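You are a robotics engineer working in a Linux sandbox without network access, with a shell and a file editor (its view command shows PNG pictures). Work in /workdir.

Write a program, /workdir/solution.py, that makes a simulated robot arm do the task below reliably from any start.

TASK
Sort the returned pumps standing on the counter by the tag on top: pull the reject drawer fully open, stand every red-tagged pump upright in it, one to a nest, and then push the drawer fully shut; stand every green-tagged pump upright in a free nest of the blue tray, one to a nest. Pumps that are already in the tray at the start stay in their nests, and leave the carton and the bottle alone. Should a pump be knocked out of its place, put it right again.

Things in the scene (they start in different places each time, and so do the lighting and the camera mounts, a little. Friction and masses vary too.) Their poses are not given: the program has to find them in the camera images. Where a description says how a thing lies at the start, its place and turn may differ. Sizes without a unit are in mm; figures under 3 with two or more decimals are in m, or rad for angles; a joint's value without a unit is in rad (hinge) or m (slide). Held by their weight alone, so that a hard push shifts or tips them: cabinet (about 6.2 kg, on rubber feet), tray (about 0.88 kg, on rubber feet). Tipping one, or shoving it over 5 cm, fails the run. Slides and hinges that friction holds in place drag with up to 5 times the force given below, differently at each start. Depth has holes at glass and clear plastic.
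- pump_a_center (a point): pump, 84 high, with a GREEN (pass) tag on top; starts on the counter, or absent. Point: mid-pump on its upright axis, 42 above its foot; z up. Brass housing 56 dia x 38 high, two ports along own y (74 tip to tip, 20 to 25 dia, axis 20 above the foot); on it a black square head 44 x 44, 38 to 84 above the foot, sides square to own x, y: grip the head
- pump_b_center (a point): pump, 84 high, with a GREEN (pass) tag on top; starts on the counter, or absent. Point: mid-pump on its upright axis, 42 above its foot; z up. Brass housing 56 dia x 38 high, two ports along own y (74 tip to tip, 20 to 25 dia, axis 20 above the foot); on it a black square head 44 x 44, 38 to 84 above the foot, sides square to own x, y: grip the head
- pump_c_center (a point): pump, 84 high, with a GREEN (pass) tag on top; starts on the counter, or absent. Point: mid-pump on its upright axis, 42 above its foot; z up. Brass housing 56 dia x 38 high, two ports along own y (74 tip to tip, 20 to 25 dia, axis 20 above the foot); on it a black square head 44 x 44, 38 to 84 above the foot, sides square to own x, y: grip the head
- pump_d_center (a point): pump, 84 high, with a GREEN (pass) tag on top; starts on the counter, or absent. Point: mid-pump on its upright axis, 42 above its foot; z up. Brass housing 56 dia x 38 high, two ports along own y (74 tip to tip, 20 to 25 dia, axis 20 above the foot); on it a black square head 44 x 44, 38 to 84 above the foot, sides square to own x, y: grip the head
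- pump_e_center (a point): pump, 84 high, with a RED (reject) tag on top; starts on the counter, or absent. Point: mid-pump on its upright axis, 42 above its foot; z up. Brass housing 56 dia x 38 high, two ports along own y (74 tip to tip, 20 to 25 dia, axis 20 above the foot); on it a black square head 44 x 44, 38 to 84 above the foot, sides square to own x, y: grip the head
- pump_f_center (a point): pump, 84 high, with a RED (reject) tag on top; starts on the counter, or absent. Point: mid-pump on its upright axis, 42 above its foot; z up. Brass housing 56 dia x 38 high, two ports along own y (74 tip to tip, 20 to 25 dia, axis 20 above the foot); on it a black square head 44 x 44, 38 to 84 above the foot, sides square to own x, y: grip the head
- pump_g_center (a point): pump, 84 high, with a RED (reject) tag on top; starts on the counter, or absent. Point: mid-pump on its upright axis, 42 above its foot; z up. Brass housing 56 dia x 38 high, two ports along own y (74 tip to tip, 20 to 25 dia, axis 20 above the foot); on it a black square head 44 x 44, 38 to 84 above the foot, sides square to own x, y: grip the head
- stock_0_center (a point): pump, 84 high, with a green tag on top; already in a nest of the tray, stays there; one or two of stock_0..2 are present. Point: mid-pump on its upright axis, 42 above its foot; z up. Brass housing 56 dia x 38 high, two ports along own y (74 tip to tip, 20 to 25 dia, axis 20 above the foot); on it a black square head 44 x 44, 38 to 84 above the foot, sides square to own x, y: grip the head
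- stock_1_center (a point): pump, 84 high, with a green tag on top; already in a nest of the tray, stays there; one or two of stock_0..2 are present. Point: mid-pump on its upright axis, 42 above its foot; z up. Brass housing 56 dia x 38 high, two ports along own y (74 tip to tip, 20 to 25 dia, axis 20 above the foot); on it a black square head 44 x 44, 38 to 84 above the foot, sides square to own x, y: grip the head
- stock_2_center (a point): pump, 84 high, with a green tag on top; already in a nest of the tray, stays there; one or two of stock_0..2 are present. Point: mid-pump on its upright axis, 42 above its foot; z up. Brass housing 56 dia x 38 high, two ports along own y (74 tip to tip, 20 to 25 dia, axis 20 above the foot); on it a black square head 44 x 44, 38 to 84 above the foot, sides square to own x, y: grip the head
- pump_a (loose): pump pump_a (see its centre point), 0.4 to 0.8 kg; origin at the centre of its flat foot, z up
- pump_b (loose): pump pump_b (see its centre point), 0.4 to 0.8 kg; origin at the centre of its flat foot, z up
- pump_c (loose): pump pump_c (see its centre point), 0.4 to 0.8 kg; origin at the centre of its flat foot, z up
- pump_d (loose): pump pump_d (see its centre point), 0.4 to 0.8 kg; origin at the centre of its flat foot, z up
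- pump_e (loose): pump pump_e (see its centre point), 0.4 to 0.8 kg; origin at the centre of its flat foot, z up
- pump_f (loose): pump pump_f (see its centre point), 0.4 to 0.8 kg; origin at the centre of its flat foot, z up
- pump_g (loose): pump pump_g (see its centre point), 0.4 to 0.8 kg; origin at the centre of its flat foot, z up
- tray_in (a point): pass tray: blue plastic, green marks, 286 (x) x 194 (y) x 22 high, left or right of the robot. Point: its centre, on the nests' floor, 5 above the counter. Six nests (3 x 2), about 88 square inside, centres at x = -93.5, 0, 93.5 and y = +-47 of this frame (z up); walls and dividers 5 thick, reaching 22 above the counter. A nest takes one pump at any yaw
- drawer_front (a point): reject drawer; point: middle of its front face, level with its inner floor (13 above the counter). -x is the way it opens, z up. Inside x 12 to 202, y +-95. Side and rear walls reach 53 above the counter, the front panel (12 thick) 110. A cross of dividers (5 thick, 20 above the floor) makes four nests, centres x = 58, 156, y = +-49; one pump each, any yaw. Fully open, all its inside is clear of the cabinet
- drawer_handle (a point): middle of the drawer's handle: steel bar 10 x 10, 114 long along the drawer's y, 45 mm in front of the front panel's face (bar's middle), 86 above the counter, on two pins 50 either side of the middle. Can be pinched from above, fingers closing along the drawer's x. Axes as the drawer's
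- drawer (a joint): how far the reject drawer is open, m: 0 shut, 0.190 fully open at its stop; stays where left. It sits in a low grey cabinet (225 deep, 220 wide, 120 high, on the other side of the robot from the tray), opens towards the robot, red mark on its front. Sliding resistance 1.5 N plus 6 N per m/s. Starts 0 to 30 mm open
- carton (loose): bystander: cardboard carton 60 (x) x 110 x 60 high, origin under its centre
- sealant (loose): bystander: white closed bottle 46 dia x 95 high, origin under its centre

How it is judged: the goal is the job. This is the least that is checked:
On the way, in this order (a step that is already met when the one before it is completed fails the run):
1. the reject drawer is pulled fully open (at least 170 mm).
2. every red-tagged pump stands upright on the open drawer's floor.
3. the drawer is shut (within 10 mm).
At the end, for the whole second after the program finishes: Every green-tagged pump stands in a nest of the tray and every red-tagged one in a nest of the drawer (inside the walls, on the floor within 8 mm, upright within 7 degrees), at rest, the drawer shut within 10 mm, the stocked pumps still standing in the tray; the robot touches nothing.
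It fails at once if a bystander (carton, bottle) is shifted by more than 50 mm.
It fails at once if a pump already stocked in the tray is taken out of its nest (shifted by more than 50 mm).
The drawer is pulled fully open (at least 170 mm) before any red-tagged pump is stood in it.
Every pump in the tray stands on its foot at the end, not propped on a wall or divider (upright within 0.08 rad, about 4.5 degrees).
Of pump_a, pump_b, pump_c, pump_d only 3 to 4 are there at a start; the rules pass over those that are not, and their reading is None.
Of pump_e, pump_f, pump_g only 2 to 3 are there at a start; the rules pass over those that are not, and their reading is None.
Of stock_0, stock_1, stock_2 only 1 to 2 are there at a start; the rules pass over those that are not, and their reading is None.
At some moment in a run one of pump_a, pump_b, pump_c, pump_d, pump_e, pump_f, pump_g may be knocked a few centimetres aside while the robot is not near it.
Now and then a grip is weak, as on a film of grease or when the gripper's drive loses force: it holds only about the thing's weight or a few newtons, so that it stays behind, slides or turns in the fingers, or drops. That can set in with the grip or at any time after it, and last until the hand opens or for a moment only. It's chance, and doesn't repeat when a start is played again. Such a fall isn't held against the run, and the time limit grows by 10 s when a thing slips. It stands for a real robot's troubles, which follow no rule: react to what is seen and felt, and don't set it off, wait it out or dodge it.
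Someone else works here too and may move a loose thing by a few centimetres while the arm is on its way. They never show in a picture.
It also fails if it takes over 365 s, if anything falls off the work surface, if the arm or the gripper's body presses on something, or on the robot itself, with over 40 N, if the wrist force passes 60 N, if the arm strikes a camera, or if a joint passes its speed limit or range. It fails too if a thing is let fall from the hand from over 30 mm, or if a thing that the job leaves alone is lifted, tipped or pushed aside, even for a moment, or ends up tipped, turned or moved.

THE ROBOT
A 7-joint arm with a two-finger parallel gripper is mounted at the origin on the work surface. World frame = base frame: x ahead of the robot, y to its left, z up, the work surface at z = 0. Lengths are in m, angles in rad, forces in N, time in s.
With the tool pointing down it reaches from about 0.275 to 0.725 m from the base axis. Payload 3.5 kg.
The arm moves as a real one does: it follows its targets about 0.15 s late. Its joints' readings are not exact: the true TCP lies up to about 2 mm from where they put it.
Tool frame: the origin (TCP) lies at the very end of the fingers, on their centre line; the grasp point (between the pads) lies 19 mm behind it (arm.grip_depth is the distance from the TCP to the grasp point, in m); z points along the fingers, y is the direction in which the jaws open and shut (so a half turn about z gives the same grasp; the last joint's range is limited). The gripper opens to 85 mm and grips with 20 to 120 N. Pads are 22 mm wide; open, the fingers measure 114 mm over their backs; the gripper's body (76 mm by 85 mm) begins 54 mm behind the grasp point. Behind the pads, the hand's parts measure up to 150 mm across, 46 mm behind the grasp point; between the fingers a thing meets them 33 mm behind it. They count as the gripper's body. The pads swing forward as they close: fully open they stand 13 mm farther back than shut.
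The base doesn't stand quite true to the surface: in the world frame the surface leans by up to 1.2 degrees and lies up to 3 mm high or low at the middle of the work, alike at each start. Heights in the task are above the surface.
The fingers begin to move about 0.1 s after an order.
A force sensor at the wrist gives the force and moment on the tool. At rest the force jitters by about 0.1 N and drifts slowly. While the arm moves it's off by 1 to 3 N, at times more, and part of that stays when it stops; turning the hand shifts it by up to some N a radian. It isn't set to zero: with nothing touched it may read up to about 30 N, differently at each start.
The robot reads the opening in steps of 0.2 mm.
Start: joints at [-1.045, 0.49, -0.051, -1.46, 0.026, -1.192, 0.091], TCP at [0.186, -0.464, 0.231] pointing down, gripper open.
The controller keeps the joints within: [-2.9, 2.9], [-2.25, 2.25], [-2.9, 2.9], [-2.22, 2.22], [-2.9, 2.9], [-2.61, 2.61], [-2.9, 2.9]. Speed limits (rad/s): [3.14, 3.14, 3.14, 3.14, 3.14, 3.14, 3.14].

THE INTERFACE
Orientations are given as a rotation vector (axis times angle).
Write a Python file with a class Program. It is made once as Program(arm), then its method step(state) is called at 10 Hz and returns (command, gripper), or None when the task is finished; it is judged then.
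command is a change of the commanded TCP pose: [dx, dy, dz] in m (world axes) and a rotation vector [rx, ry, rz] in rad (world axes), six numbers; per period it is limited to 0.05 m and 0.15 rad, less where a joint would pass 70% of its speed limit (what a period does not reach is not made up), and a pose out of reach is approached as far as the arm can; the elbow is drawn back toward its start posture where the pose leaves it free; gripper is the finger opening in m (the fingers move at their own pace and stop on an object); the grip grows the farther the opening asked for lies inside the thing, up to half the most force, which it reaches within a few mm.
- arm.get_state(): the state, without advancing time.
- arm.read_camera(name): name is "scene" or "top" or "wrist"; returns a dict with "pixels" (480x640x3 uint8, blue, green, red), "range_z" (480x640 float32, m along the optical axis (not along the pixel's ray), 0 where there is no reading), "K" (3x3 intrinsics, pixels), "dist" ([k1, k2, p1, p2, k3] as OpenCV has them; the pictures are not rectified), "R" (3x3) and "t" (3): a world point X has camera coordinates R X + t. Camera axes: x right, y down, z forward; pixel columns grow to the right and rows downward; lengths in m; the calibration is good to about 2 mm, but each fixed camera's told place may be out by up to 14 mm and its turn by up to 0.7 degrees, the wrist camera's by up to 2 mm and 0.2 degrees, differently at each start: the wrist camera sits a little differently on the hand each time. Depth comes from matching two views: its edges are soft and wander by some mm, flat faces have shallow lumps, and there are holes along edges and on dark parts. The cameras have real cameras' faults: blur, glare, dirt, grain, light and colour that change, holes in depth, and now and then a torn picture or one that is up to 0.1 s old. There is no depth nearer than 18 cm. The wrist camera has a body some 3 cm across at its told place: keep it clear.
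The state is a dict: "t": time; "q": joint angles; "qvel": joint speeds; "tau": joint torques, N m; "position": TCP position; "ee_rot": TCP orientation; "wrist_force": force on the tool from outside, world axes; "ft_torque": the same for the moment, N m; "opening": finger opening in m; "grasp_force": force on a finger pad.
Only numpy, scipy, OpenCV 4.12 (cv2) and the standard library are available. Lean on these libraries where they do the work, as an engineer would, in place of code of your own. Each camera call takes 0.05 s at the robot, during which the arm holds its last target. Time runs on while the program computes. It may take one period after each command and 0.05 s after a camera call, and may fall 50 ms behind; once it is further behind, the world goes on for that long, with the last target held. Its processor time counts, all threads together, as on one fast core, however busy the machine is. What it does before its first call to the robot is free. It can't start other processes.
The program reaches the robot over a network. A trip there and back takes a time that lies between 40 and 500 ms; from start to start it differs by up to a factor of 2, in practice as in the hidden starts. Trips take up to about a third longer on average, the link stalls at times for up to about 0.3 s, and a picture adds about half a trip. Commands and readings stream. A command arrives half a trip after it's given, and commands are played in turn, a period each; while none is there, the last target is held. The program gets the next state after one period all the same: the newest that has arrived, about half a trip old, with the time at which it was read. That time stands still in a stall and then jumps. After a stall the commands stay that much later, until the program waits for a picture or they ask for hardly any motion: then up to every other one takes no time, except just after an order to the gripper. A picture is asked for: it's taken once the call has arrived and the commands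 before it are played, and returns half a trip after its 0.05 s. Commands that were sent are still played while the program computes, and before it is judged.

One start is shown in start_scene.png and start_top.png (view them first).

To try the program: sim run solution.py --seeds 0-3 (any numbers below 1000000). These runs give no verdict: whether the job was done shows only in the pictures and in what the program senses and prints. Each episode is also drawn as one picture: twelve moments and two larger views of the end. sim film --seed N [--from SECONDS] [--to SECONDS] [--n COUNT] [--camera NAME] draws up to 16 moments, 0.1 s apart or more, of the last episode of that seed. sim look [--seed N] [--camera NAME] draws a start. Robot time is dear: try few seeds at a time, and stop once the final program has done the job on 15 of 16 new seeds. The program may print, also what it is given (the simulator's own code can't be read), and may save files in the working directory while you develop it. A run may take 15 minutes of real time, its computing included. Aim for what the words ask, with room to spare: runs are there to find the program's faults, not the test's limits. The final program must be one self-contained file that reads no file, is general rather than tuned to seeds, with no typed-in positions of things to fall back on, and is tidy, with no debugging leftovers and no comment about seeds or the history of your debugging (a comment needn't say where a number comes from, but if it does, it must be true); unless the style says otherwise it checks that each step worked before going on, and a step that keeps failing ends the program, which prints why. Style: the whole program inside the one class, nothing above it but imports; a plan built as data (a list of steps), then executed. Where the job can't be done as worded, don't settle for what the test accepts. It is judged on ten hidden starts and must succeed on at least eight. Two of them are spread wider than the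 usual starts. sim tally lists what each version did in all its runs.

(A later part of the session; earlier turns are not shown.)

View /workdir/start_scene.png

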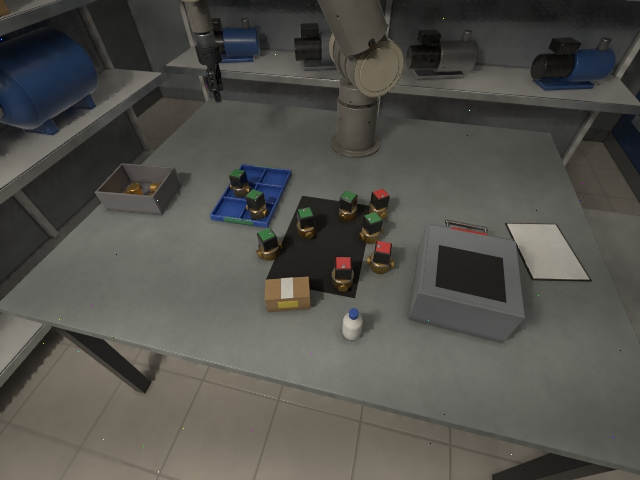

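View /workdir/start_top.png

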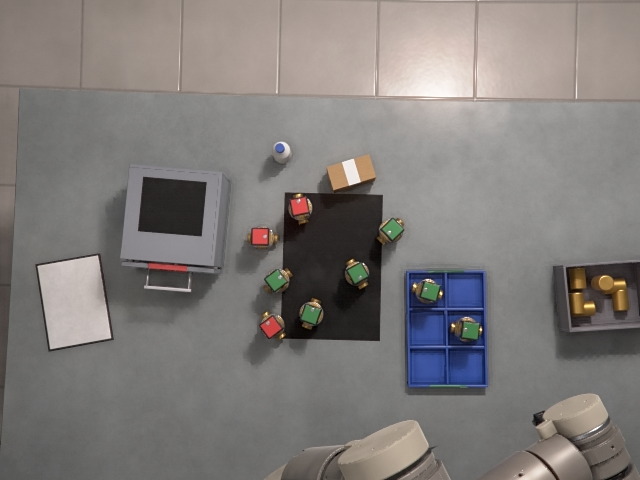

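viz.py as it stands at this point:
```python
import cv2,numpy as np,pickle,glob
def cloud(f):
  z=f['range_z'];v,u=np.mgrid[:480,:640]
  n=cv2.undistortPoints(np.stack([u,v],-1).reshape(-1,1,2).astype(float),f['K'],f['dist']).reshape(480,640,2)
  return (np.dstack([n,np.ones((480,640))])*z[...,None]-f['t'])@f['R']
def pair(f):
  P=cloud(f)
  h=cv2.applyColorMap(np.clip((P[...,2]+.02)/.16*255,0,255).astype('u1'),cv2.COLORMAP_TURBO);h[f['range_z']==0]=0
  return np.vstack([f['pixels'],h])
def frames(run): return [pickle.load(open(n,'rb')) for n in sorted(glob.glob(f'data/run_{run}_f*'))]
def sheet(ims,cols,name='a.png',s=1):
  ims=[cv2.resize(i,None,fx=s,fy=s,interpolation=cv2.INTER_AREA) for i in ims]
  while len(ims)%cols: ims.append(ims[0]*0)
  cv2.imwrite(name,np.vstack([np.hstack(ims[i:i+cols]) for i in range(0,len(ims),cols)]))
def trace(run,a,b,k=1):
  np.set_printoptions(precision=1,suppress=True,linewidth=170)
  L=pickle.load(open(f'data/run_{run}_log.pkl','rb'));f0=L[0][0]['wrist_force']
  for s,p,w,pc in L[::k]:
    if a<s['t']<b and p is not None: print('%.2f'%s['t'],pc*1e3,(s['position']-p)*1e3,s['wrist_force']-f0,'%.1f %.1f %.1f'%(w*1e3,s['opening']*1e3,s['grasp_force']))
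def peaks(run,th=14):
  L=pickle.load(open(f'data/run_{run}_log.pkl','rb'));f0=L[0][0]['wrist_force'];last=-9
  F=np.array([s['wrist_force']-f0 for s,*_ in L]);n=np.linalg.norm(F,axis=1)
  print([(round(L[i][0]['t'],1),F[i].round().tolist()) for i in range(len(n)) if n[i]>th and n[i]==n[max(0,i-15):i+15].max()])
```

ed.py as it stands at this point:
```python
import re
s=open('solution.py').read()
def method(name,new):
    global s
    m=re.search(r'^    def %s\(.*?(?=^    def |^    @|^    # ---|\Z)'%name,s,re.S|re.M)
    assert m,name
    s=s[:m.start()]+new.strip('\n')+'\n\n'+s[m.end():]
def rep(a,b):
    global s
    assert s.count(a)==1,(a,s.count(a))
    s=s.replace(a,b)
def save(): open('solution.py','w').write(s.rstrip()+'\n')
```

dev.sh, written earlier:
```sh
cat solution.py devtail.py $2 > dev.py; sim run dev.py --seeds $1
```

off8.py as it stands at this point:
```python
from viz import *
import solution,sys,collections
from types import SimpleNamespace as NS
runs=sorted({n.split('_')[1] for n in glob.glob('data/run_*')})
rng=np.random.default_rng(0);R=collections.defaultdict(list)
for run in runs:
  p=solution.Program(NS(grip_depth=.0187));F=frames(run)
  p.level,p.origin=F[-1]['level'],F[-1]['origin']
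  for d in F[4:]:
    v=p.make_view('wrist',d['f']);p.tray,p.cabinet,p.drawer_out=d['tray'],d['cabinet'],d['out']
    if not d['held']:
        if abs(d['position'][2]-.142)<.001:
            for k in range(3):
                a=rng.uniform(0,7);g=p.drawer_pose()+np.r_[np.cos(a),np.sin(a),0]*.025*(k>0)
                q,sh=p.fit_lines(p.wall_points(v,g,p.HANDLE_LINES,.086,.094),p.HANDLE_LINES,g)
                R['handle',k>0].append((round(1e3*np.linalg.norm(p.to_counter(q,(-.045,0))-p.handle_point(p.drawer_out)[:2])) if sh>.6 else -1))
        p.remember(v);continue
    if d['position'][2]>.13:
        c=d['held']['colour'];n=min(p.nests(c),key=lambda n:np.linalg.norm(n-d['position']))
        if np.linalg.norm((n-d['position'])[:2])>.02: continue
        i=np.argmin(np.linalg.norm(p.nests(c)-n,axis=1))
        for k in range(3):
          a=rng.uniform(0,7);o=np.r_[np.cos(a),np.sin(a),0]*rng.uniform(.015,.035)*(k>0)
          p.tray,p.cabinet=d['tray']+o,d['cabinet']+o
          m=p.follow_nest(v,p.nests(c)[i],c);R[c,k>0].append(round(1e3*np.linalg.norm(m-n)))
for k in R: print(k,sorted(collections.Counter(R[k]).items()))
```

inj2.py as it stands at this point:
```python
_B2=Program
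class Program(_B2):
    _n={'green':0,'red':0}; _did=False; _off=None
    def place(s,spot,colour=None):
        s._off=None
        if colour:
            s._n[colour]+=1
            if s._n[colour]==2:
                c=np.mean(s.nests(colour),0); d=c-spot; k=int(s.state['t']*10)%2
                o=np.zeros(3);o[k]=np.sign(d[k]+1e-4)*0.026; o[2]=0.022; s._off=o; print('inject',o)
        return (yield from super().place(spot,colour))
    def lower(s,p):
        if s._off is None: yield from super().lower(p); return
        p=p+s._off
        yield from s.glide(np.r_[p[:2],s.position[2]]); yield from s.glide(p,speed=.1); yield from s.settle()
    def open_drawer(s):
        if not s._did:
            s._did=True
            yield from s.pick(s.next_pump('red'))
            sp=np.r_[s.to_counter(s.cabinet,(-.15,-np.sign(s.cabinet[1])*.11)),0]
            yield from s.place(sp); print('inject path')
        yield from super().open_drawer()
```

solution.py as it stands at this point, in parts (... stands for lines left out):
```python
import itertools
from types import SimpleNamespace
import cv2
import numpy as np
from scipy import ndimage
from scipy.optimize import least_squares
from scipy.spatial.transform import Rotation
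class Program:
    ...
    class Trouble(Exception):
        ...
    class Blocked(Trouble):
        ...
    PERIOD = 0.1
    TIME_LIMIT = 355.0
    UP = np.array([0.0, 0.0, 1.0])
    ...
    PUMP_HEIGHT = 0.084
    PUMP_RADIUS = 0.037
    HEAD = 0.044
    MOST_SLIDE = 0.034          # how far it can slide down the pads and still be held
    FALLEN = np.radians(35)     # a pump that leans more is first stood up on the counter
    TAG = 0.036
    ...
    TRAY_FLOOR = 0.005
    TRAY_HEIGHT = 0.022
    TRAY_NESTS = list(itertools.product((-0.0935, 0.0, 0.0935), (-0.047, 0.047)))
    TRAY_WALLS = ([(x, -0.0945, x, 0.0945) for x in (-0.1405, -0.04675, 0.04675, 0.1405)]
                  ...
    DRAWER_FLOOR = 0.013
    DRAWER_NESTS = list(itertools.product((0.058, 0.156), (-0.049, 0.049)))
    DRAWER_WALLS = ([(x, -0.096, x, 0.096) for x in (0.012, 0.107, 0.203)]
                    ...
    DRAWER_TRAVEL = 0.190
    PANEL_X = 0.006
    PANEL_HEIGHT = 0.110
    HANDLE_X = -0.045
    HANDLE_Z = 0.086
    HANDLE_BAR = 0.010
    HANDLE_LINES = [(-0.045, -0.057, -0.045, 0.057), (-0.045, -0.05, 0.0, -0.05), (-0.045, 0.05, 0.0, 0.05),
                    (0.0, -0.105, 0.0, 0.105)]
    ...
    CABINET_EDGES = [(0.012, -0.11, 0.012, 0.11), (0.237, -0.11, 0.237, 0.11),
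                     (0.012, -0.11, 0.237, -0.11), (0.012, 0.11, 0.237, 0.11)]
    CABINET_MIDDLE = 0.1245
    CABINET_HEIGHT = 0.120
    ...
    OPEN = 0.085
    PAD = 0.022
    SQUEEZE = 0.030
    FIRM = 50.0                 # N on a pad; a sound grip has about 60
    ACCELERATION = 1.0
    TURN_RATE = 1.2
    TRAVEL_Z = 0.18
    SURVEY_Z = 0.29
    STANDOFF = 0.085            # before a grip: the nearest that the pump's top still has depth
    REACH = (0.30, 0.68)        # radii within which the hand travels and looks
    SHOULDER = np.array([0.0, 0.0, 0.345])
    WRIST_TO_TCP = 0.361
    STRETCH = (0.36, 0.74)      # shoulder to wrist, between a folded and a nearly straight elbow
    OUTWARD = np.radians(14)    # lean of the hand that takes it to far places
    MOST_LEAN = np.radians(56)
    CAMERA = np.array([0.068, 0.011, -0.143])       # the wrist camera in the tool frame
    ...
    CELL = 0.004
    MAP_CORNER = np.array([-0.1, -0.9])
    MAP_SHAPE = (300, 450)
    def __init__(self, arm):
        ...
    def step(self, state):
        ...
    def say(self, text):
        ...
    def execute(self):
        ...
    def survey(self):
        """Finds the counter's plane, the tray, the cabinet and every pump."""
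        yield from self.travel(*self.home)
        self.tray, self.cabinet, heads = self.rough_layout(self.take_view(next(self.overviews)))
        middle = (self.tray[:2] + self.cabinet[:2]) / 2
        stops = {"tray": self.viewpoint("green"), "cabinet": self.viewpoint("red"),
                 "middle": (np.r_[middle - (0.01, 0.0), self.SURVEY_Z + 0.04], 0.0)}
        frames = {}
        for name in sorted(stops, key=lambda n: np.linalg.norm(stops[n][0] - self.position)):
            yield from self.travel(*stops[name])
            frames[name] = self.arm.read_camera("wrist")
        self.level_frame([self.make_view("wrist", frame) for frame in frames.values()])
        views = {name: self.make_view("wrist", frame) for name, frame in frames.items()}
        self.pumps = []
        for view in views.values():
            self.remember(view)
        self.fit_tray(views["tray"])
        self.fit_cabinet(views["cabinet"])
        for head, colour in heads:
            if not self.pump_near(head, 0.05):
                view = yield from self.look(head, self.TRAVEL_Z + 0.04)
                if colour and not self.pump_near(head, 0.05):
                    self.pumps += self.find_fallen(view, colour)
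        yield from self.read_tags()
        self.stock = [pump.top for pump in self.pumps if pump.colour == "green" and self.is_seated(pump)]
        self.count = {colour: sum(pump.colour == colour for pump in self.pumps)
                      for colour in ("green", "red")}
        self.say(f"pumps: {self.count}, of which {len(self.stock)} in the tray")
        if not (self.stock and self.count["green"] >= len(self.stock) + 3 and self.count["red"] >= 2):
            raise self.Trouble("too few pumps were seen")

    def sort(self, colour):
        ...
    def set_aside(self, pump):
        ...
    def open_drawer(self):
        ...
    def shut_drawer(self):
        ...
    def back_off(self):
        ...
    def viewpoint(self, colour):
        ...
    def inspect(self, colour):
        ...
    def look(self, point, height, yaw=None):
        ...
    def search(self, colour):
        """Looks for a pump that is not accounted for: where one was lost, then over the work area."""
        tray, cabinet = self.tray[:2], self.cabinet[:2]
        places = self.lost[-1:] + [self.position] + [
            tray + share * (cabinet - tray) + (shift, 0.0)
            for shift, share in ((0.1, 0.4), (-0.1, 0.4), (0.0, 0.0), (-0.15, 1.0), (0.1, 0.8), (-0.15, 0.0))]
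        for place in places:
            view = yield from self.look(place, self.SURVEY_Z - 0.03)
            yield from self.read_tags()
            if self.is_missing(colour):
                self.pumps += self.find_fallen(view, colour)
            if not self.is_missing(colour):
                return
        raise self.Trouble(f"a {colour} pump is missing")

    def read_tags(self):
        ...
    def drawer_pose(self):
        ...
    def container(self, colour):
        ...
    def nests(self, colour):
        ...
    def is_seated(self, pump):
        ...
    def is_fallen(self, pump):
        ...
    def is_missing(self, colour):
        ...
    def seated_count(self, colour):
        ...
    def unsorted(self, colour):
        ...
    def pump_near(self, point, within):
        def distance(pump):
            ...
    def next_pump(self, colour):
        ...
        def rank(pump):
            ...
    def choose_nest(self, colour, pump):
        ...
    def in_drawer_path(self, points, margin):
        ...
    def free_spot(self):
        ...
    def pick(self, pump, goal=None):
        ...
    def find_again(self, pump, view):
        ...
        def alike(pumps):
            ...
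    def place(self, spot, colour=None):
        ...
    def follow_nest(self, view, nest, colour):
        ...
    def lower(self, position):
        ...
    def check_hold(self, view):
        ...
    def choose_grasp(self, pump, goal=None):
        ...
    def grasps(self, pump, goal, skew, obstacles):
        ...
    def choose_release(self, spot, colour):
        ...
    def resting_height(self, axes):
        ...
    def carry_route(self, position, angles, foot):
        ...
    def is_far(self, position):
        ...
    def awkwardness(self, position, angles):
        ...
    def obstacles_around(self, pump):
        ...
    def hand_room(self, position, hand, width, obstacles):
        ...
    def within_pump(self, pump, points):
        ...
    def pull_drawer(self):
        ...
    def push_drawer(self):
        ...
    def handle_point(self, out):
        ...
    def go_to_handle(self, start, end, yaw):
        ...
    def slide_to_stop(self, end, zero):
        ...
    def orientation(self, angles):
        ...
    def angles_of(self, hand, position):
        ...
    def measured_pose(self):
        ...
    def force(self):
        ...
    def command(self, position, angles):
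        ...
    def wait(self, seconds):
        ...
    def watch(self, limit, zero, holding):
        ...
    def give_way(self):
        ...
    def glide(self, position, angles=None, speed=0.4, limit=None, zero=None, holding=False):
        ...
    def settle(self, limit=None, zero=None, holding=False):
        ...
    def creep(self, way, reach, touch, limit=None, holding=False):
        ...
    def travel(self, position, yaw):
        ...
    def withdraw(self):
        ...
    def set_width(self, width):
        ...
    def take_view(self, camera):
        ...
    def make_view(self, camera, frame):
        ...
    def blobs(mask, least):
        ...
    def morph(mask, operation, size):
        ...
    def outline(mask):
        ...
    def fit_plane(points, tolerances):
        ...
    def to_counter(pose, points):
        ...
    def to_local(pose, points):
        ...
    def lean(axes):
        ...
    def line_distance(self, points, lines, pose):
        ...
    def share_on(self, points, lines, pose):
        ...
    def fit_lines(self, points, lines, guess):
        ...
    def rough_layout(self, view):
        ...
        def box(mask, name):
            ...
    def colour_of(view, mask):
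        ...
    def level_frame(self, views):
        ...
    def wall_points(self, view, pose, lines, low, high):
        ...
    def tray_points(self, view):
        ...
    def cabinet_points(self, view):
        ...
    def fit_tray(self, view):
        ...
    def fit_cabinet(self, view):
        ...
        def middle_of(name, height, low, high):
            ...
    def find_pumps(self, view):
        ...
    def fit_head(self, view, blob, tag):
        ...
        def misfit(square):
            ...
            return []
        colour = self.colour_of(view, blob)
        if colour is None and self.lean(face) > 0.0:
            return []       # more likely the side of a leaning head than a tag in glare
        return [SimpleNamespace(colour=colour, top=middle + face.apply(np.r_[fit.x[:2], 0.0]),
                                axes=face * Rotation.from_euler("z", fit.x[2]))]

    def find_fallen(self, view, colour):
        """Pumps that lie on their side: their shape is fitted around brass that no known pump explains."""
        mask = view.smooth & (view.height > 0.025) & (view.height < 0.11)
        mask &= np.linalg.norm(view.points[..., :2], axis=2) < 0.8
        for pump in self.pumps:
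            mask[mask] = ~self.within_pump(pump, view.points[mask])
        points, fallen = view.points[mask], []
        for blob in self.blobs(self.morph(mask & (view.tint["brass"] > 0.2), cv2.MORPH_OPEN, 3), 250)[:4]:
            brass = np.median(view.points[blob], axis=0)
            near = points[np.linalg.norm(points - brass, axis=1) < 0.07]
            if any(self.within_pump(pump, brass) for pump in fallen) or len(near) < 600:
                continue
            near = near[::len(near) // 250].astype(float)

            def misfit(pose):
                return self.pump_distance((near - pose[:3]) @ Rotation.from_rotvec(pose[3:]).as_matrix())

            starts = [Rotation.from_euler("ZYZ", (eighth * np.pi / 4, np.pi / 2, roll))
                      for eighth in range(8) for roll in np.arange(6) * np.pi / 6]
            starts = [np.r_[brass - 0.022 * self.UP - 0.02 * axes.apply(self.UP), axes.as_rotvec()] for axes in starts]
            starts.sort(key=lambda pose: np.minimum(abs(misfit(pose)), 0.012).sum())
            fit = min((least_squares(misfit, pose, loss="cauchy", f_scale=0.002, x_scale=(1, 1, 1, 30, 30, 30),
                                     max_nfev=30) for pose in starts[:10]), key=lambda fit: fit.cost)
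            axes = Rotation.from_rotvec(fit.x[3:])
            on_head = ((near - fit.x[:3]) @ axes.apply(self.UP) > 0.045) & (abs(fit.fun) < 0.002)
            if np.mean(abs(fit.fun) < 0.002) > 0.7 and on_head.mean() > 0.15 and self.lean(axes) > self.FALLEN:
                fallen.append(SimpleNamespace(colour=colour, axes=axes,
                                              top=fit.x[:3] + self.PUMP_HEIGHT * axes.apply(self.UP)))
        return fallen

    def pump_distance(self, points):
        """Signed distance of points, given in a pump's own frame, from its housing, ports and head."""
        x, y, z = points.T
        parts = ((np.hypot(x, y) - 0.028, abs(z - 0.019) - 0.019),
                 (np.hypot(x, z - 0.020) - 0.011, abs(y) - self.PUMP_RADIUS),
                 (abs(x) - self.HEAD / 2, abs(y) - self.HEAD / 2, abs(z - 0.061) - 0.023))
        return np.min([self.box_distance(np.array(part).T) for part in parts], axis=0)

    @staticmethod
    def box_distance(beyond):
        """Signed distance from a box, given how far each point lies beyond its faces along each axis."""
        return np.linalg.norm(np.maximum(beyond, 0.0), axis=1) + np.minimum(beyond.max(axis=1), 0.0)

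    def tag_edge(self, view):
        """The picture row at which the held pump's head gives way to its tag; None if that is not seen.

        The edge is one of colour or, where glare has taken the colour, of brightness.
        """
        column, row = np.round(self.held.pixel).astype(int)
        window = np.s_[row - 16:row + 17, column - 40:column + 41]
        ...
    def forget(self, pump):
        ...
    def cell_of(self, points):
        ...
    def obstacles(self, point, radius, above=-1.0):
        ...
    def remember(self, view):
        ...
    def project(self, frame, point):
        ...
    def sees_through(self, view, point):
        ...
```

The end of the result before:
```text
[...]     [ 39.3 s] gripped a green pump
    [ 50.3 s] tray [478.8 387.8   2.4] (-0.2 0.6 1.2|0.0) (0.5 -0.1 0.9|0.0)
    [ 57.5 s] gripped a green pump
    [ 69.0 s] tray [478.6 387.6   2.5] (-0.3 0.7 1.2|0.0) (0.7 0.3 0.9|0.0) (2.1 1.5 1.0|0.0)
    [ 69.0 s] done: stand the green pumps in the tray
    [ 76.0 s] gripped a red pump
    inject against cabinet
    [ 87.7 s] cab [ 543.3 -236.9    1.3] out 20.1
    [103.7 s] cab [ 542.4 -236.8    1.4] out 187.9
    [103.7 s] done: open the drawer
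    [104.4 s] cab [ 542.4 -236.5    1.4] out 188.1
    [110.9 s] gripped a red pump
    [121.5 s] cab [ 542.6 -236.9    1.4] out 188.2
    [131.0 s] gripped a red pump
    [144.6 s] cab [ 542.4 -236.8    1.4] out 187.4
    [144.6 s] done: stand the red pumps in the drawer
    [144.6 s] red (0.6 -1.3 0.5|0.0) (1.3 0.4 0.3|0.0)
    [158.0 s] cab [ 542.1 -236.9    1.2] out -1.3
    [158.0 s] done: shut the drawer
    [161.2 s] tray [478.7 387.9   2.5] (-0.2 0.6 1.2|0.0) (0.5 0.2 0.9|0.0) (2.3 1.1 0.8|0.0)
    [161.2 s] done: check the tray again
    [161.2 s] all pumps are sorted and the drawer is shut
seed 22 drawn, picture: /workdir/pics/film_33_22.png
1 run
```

```bash
cd /workdir; python3 -c "
from viz import *
F=[d for d in frames(501078) if (220<d['t']<236 and not d['held'])][:7]+[d for d in frames(183054) if 122<d['t']<132]
print([d['t'] for d in F])
sheet([pair(d['f']) for d in F][:10],5,s=.6)
"
```

View /workdir/a.png

```text
[228.225, 229.8167, 231.725, 235.1583, 125.3417, 127.6167, 130.6083]
```

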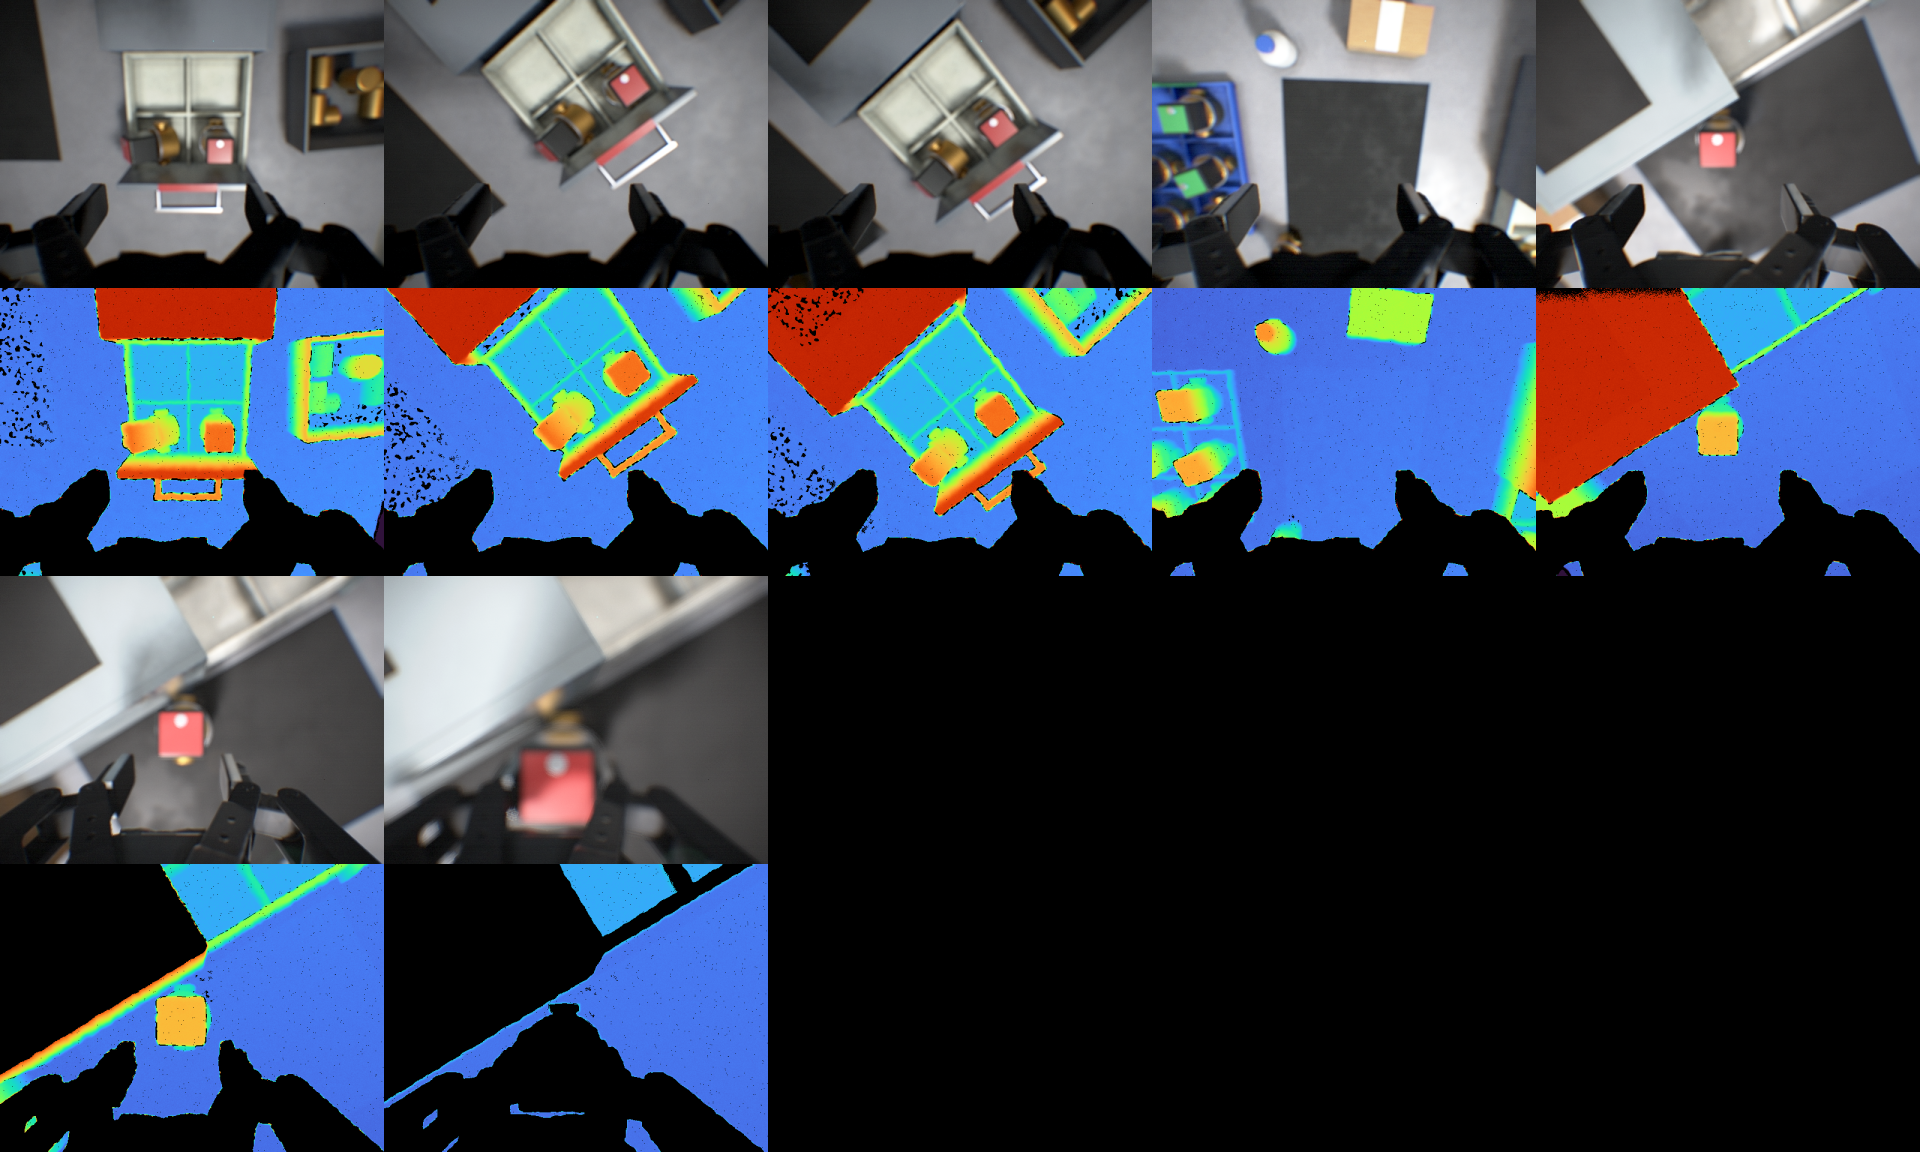

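```bash
cd /workdir; python3 - <<'E'
from ed import *
method('find_fallen','''
    def find_fallen(self, view, colour):
        """Pumps that lie or lean: their shape is fitted around brass that no known pump explains."""
        mask = view.smooth & (view.height > 0.025) & (view.height < 0.11)
        mask &= np.linalg.norm(view.points[..., :2], axis=2) < 0.8
        for pump in self.pumps:
            mask[mask] = ~self.within_pump(pump, view.points[mask])
        mask[mask] = ~self.on_drawer(view.points[mask])
        brass = mask & (view.tint["brass"] > 0.2)
        points, is_brass, fallen = view.points[mask].astype(float), brass[mask], []
        for blob in self.blobs(self.morph(brass, cv2.MORPH_OPEN, 3), 250)[:4]:
            middle = np.median(view.points[blob], axis=0)
            near = np.flatnonzero(np.linalg.norm(points - middle, axis=1) < 0.07)
            if len(near) > 600 and not any(self.within_pump(pump, middle) for pump in fallen):
                near = near[::len(near) // 250]
                fallen += self.fit_body(points[near], is_brass[near], middle, colour)
        return fallen

    def on_drawer(self, points):
        """Whether points belong to the drawer's walls or its front panel."""
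        pose = self.drawer_pose()
        x, y = self.to_local(pose, points[:, :2]).T
        walls = (self.line_distance(points[:, :2], self.DRAWER_WALLS, pose) < 0.006) & (points[:, 2] < 0.057)
        return walls | ((abs(x - self.PANEL_X) < 0.011) & (abs(y) < 0.115))

    def fit_body(self, points, is_brass, housing, colour):
        """Fits a fallen pump with its housing near `housing`; gives one pump, or none if it is something else."""
        def misfit(pose):
            return self.pump_distance((points - pose[:3]) @ Rotation.from_rotvec(pose[3:]).as_matrix())

        turns = itertools.product(np.arange(8) * np.pi / 4, np.radians([55, 90]), np.arange(6) * np.pi / 6)
        starts = [np.r_[housing - 0.022 * self.UP - 0.02 * axes.apply(self.UP), axes.as_rotvec()]
                  for axes in Rotation.from_euler("ZYZ", list(turns))]
        starts.sort(key=lambda pose: np.minimum(abs(misfit(pose)), 0.012).sum())
        fit = min((least_squares(misfit, pose, loss="cauchy", f_scale=0.002, x_scale=(1, 1, 1, 30, 30, 30),
                                 max_nfev=30) for pose in starts[:12]), key=lambda fit: fit.cost)
        foot, axes = fit.x[:3], Rotation.from_rotvec(fit.x[3:])
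        fits, along = abs(fit.fun) < 0.002, (points - foot) @ axes.apply(self.UP)
        # The carton is much the colour of brass, but has neither a black head nor a round housing.
        head, round_part = fits & (along > 0.045), fits & (along < 0.036)
        if (fits.mean() < 0.7 or head.mean() < 0.15 or is_brass[head].mean() > 0.3 or round_part.mean() < 0.15
                or self.lean(axes) < self.FALLEN):
            return []
        return [SimpleNamespace(colour=colour, axes=axes, top=foot + self.PUMP_HEIGHT * axes.apply(self.UP))]
''')
save()
E
cat > off10.py <<'E'
from viz import *
import solution,time,sys
from types import SimpleNamespace as NS
from multiprocessing import Pool
np.set_printoptions(precision=0,suppress=True,linewidth=170)
def go(run):
  p=solution.Program(NS(grip_depth=.0187));F=frames(run);o=[]
  for d in F[4:]:
    if d['held'] or d['position'][2]<.17: continue
    p.level,p.origin=F[-1]['level'],F[-1]['origin'];p.tray=d['tray'];p.cabinet=d['cabinet'];p.drawer_out=d['out']
    v=p.make_view('wrist',d['f']);p.remember(v)
    for q in p.find_fallen(v,'red'):
        g=p.choose_grasp(q);o.append('%.0f:%s L%.0f r%.0f%s%s'%(d['t'],q.top*1e3,np.degrees(p.lean(q.axes)),g.room*1e3,'' if g.square else 'k','S' if g.stands else ''))
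  return run,o
with Pool(4) as P:
  for r,o in P.imap(go,sorted({n.split('_')[1] for n in glob.glob('data/run_*')})): print(r,*o,sep=' | ')
E
OMP_NUM_THREADS=1 OPENBLAS_NUM_THREADS=1 python3 off10.py
```

```text
128141
142426 | 68:[791. -46.  37.] L90 r11k
166024 | 156:[ 764. -127.   39.] L87 r1kS
17790 | 14:[770. -47.  40.] L86 r2k
183054
205243 | 52:[449. 197.  51.] L77 r12S | 55:[449. 194.  51.] L77 r12S | 190:[ 398. -295.   35.] L97 r0 | 191:[ 399. -294.   34.] L97 r-0 | 194:[ 398. -295.   34.] L97 r1 | 213:[454. -87.  22.] L97 r8S | 216:[458. -87.  22.] L97 r7S
215354 | 37:[780. -34.  36.] L87 r3k | 48:[ 422. -302.   34.] L89 r7 | 50:[ 423. -301.   33.] L90 r15 | 52:[ 422. -301.   33.] L89 r12 | 61:[ 421. -302.   34.] L89 r7 | 63:[ 421. -301.   34.] L89 r7 | 65:[ 420. -301.   33.] L90 r10 | 85:[ 535. -196.   22.] L97 r6S | 87:[ 535. -197.   21.] L97 r8S | 166:[261.  11.  22.] L97 r14k | 169:[262.  10.  21.] L97 r7k | 187:[433. 130.  21.] L97 r6S | 190:[432. 131.  21.] L97 r7S
220533 | 57:[758.  -1.  39.] L87 r6k
227227
248568
250226
271042
293684
315842 | 52:[ 327. -405.   27.] L97 r5S | 53:[ 327. -403.   27.] L97 r5S | 56:[ 327. -402.   27.] L96 r5S | 82:[770. -36.  37.] L92 r13k | 225:[461. 238.  35.] L97 r5 | 227:[461. 237.  35.] L97 r8 | 228:[461. 237.  36.] L97 r8 | 248:[538.  99.  22.] L97 r7S | 250:[537.  99.  22.] L97 r4S
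352780 | 69:[805. -23.  41.] L86 r9k | 135:[805. -23.  42.] L85 r2k
501078 | 38:[801. -10.  37.] L87 r3k | 54:[682. 178.  51.] L76 r13S | 55:[683. 179.  51.] L77 r13S | 58:[685. 177.  51.] L76 r12S | 121:[802. -10.  39.] L89 r3k | 213:[802.  -8.  37.] L87 r3k | 228:[ 415. -281.   81.] L57 r7kS | 230:[ 413. -280.   81.] L57 r7kS | 232:[ 415. -280.   81.] L57 r6kS | 262:[ 414. -281.   81.] L57 r7kS | 268:[ 414. -281.   81.] L57 r7kS | 271:[799. -74.  39.] L89 r4k | 274:[ 414. -281.   81.] L56 r7kS | 277:[802. -73.  39.] L85 r8k | 280:[ 414. -282.   81.] L57 r6kS | 283:[804.  -9.  39.] L90 r4k | 287:[ 414. -281.   81.] L57 r7kS | 293:[ 415. -281.   81.] L57 r6kS | 302:[ 414. -281.   81.] L57 r7kS | 307:[798. -66.  38.] L90 r2k
55667
558037 | 11:[790. -97.  40.] L86 r-0k | 67:[ 356. -256.   66.] L69 r7S | 84:[ 357. -256.   66.] L69 r6S | 102:[ 356. -256.   66.] L69 r7S | 176:[539. 163.  22.] L97 r8S | 180:[539. 163.  22.] L97 r7S | 182:[537. 163.  22.] L97 r8S | 247:[ 357. -256.   66.] L69 r6S
574395 | 12:[787. -74.  32.] L90 r-2k | 13:[799. -73.  31.] L91 r-2
82710
85853 | 97:[354. 289.  22.] L97 r8S | 100:[357. 289.  22.] L97 r9S
```

```bash
cd /workdir; python3 - <<'E'
from ed import *
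rep('''        mask &= np.linalg.norm(view.points[..., :2], axis=2) < 0.8
''','')
rep('''            if len(near) > 600 and not any(self.within_pump(pump, middle) for pump in fallen):
''','''            new = not any(self.within_pump(pump, middle) for pump in fallen)
            if new and len(near) > 600 and np.linalg.norm(middle[:2]) < 0.78:
''')
rep('''        # The carton is much the colour of brass, but has neither a black head nor a round housing.
        head, round_part = fits & (along > 0.045), fits & (along < 0.036)
        if (fits.mean() < 0.7 or head.mean() < 0.15 or is_brass[head].mean() > 0.3 or round_part.mean() < 0.15
                or self.lean(axes) < self.FALLEN):
            return []
''','''        head = fits & (along > 0.045)
        if fits.mean() < 0.7 or head.mean() < 0.15 or is_brass[head].mean() > 0.3 or self.lean(axes) < self.FALLEN:
            return []
''')
rep('''or none if it is something else."""
''','''or none if it is something else."""
        if np.mean(abs(points[:, 2] - np.median(points[:, 2])) < 0.0015) > 0.45:
            return []       # the carton is much the colour of brass, but has a level top

''')
save()
E
OMP_NUM_THREADS=1 OPENBLAS_NUM_THREADS=1 python3 off10.py
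```

```text
128141
142426
166024
17790
183054
205243 | 52:[449. 197.  51.] L77 r12S | 55:[449. 194.  51.] L77 r12S | 190:[ 398. -295.   35.] L97 r0 | 191:[ 399. -294.   34.] L97 r-0 | 194:[ 398. -295.   34.] L97 r1 | 213:[454. -87.  22.] L97 r8S | 216:[458. -87.  22.] L97 r7S
215354 | 48:[ 422. -302.   34.] L89 r7 | 50:[ 423. -301.   33.] L90 r15 | 52:[ 422. -301.   33.] L89 r12 | 61:[ 421. -302.   34.] L89 r7 | 63:[ 421. -301.   34.] L89 r7 | 65:[ 420. -301.   33.] L90 r10 | 85:[ 535. -196.   22.] L97 r6S | 87:[ 535. -197.   21.] L97 r8S | 166:[261.  11.  22.] L97 r14k | 169:[262.  10.  21.] L97 r7k | 187:[433. 130.  21.] L97 r6S | 190:[432. 131.  21.] L97 r7S
220533
227227
248568
250226
271042
293684
315842 | 52:[ 327. -405.   27.] L97 r5S | 53:[ 327. -403.   27.] L97 r5S | 56:[ 327. -402.   27.] L96 r5S | 191:[796. -52.  38.] L91 r0k | 225:[461. 238.  35.] L97 r5 | 227:[461. 237.  35.] L97 r8 | 228:[461. 237.  36.] L97 r8 | 248:[538.  99.  22.] L97 r7S | 250:[537.  99.  22.] L97 r4S
352780
501078 | 54:[682. 178.  51.] L76 r13S | 55:[683. 179.  51.] L77 r13S | 58:[685. 177.  51.] L76 r12S | 228:[ 415. -281.   81.] L57 r7kS | 230:[ 413. -280.   81.] L57 r7kS | 232:[ 415. -280.   81.] L57 r6kS | 262:[ 414. -281.   81.] L57 r7kS | 268:[ 414. -281.   81.] L57 r7kS | 274:[ 414. -281.   81.] L56 r7kS | 280:[ 414. -282.   81.] L57 r6kS | 287:[ 414. -281.   81.] L57 r7kS | 293:[ 415. -281.   81.] L57 r6kS | 302:[ 414. -281.   81.] L57 r7kS
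55667
558037 | 67:[ 356. -256.   66.] L69 r7S | 84:[ 357. -256.   66.] L69 r6S | 102:[ 356. -256.   66.] L69 r7S | 176:[539. 163.  22.] L97 r8S | 180:[539. 163.  22.] L97 r7S | 182:[537. 163.  22.] L97 r8S | 182:[789. -58.  35.] L88 r-4k | 247:[ 357. -256.   66.] L69 r6S
574395
82710
85853 | 97:[354. 289.  22.] L97 r8S | 100:[357. 289.  22.] L97 r9S
```

```bash
cd /workdir; python3 - <<'E'
s=open('solution.py').read()
s=s.replace("        return [SimpleNamespace(colour=colour, axes=axes, top=foot","        print('%.2f/%.2f/%.2f/%.2f'%(fits.mean(),(fits&(along<.038)).mean(),is_brass[head].mean(),np.mean(fit.fun<-.003)),(foot*1e3).round(),flush=True)\n        return [SimpleNamespace(colour=colour, axes=axes, top=foot")
open('sol_dbg.py','w').write(s)
E
sed "s/import solution,/import sol_dbg as solution,/; s/sorted({n.split.*)): print.*/['315842','558037','85853','501078','205243']): pass/" off10.py > off11.py; OMP_NUM_THREADS=1 OPENBLAS_NUM_THREADS=1 python3 off11.py | sort
```

```text
0.90/0.24/0.12/0.00 [770.  23.  32.]
0.95/0.21/0.01/0.00 [712. -55.  39.]
0.98/0.43/0.00/0.00 [ 417. -351.   35.]
0.98/0.43/0.00/0.00 [ 417. -351.   35.]
0.98/0.44/0.00/0.00 [ 417. -351.   35.]
0.98/0.50/0.00/0.00 [540.  16.  32.]
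0.98/0.68/0.00/0.00 [545. 234.  45.]
0.99/0.42/0.00/0.00 [ 418. -352.   35.]
0.99/0.44/0.00/0.00 [ 418. -351.   35.]
0.99/0.45/0.00/0.00 [ 350. -335.   36.]
0.99/0.48/0.00/0.00 [361. 206.  32.]
0.99/0.49/0.00/0.00 [ 419. -350.   35.]
0.99/0.53/0.00/0.00 [677. 260.  32.]
0.99/0.59/0.00/0.00 [ 411. -405.   36.]
0.99/0.60/0.00/0.00 [ 411. -405.   36.]
0.99/0.62/0.00/0.00 [ 481. -300.   44.]
0.99/0.67/0.00/0.00 [565. 242.  32.]
0.99/0.70/0.00/0.00 [565. 242.  32.]
1.00/0.44/0.00/0.00 [ 350. -334.   35.]
1.00/0.44/0.00/0.00 [ 350. -334.   36.]
1.00/0.44/0.00/0.00 [ 417. -351.   35.]
1.00/0.44/0.00/0.00 [ 417. -351.   35.]
1.00/0.45/0.00/0.00 [ 417. -351.   35.]
1.00/0.46/0.00/0.00 [ 350. -334.   36.]
1.00/0.50/0.00/0.00 [ 419. -351.   35.]
1.00/0.50/0.00/0.00 [677. 260.  32.]
1.00/0.51/0.00/0.00 [448. 279.  32.]
1.00/0.53/0.00/0.00 [ 450. -170.   32.]
1.00/0.54/0.00/0.00 [448. 275.  32.]
1.00/0.54/0.00/0.00 [539.  16.  33.]
1.00/0.54/0.00/0.00 [678. 258.  31.]
1.00/0.59/0.00/0.00 [564. 241.  31.]
1.00/0.60/0.00/0.00 [ 452. -170.   32.]
1.00/0.61/0.00/0.00 [361. 206.  31.]
1.00/0.62/0.00/0.00 [ 482. -299.   44.]
1.00/0.63/0.00/0.00 [544. 235.  45.]
1.00/0.64/0.00/0.00 [544. 234.  45.]
1.00/0.67/0.00/0.00 [ 482. -299.   44.]
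1.00/0.69/0.00/0.00 [ 410. -405.   37.]
```

```bash
cd /workdir; python3 - <<'E'
from ed import *
rep('''        head = fits & (along > 0.045)
        if fits.mean() < 0.7 or head.mean() < 0.15 or is_brass[head].mean() > 0.3 or self.lean(axes) < self.FALLEN:
            return []
''','''        head, body = fits & (along > 0.045), fits & (along < 0.038)
        if (fits.mean() < 0.75 or body.mean() < 0.33 or head.mean() < 0.15 or is_brass[head].mean() > 0.3
                or self.lean(axes) < self.FALLEN):
            return []
''')
save()
E
sed -e 's/if s._n\[colour\]==2:/if s._n[colour]==2 and colour=="red":/; s/_did=False/_did=True/; s/k=int(s.state\[.t.\]\*10)%2/k=1/' inj2.py > inj4.py; rm data/run_501078*; sh dev.sh 20 inj4.py > out.txt; grep -v -e ' edge ' out.txt | tail -28; head -3 out.txt
```

```text
    [ 75.4 s] tray [580.5 292.    3.3] (1.2 1.9 1.2|0.0) (0.5 0.7 0.9|0.0) (1.2 2.0 0.9|0.0)
    [ 75.4 s] done: stand the green pumps in the tray
    [ 78.9 s] cab [ 5.488e+02 -3.795e+02  1.000e-01] out 8.4
    [ 96.5 s] cab [ 548.4 -379.2    0. ] out 188.7
    [ 96.5 s] done: open the drawer
    [ 97.2 s] cab [ 5.483e+02 -3.792e+02  3.000e-01] out 188.5
    [104.3 s] gripped a red pump
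    [116.4 s] cab [ 5.482e+02 -3.795e+02  2.000e-01] out 188.4
    [123.7 s] gripped a red pump
    inject [ 0.    -0.026  0.022]
    [134.1 s] cab [ 5.484e+02 -3.790e+02  2.000e-01] out 188.4
    [145.0 s] trouble (stand the red pumps in the drawer): the hand met 25 N
    [149.4 s] cab [ 5.483e+02 -3.801e+02  4.000e-01] out 187.7
    [159.4 s] gripped a red pump
    [176.5 s] cab [ 5.484e+02 -3.802e+02  5.000e-01] out 188.2
    [183.8 s] gripped a red pump
    [194.4 s] cab [ 5.483e+02 -3.803e+02  4.000e-01] out 188.3
    [202.2 s] gripped a red pump
    [214.8 s] cab [ 5.485e+02 -3.804e+02  5.000e-01] out 188.2
    [214.8 s] done: stand the red pumps in the drawer
    [214.8 s] red (-1.9 0.2 0.3|0.0) (-1.0 0.8 0.2|0.0) (1.2 0.2 0.3|0.0)
    [229.4 s] cab [ 5.479e+02 -3.804e+02  4.000e-01] out -0.7
    [229.4 s] done: shut the drawer
    [232.7 s] tray [580.5 291.9   3.4] (1.4 1.8 1.1|0.0) (0.8 0.5 0.9|0.0) (1.0 1.6 0.9|0.0)
    [232.7 s] done: check the tray again
    [232.7 s] all pumps are sorted and the drawer is shut
seed 20 drawn, picture: /workdir/pics/film_34_20.png
1 run
seed 20: ran (234.32 s, 4.39 s of it while the program computed)
  peaks (forces smoothed over 0.04 s; joint_speed as a share of its limit): {'wrist_N': 24.3, 'joint_speed': 0.58}; upsets: ['pump_e was moved 26 mm at 12.1 s']
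  printed:
```

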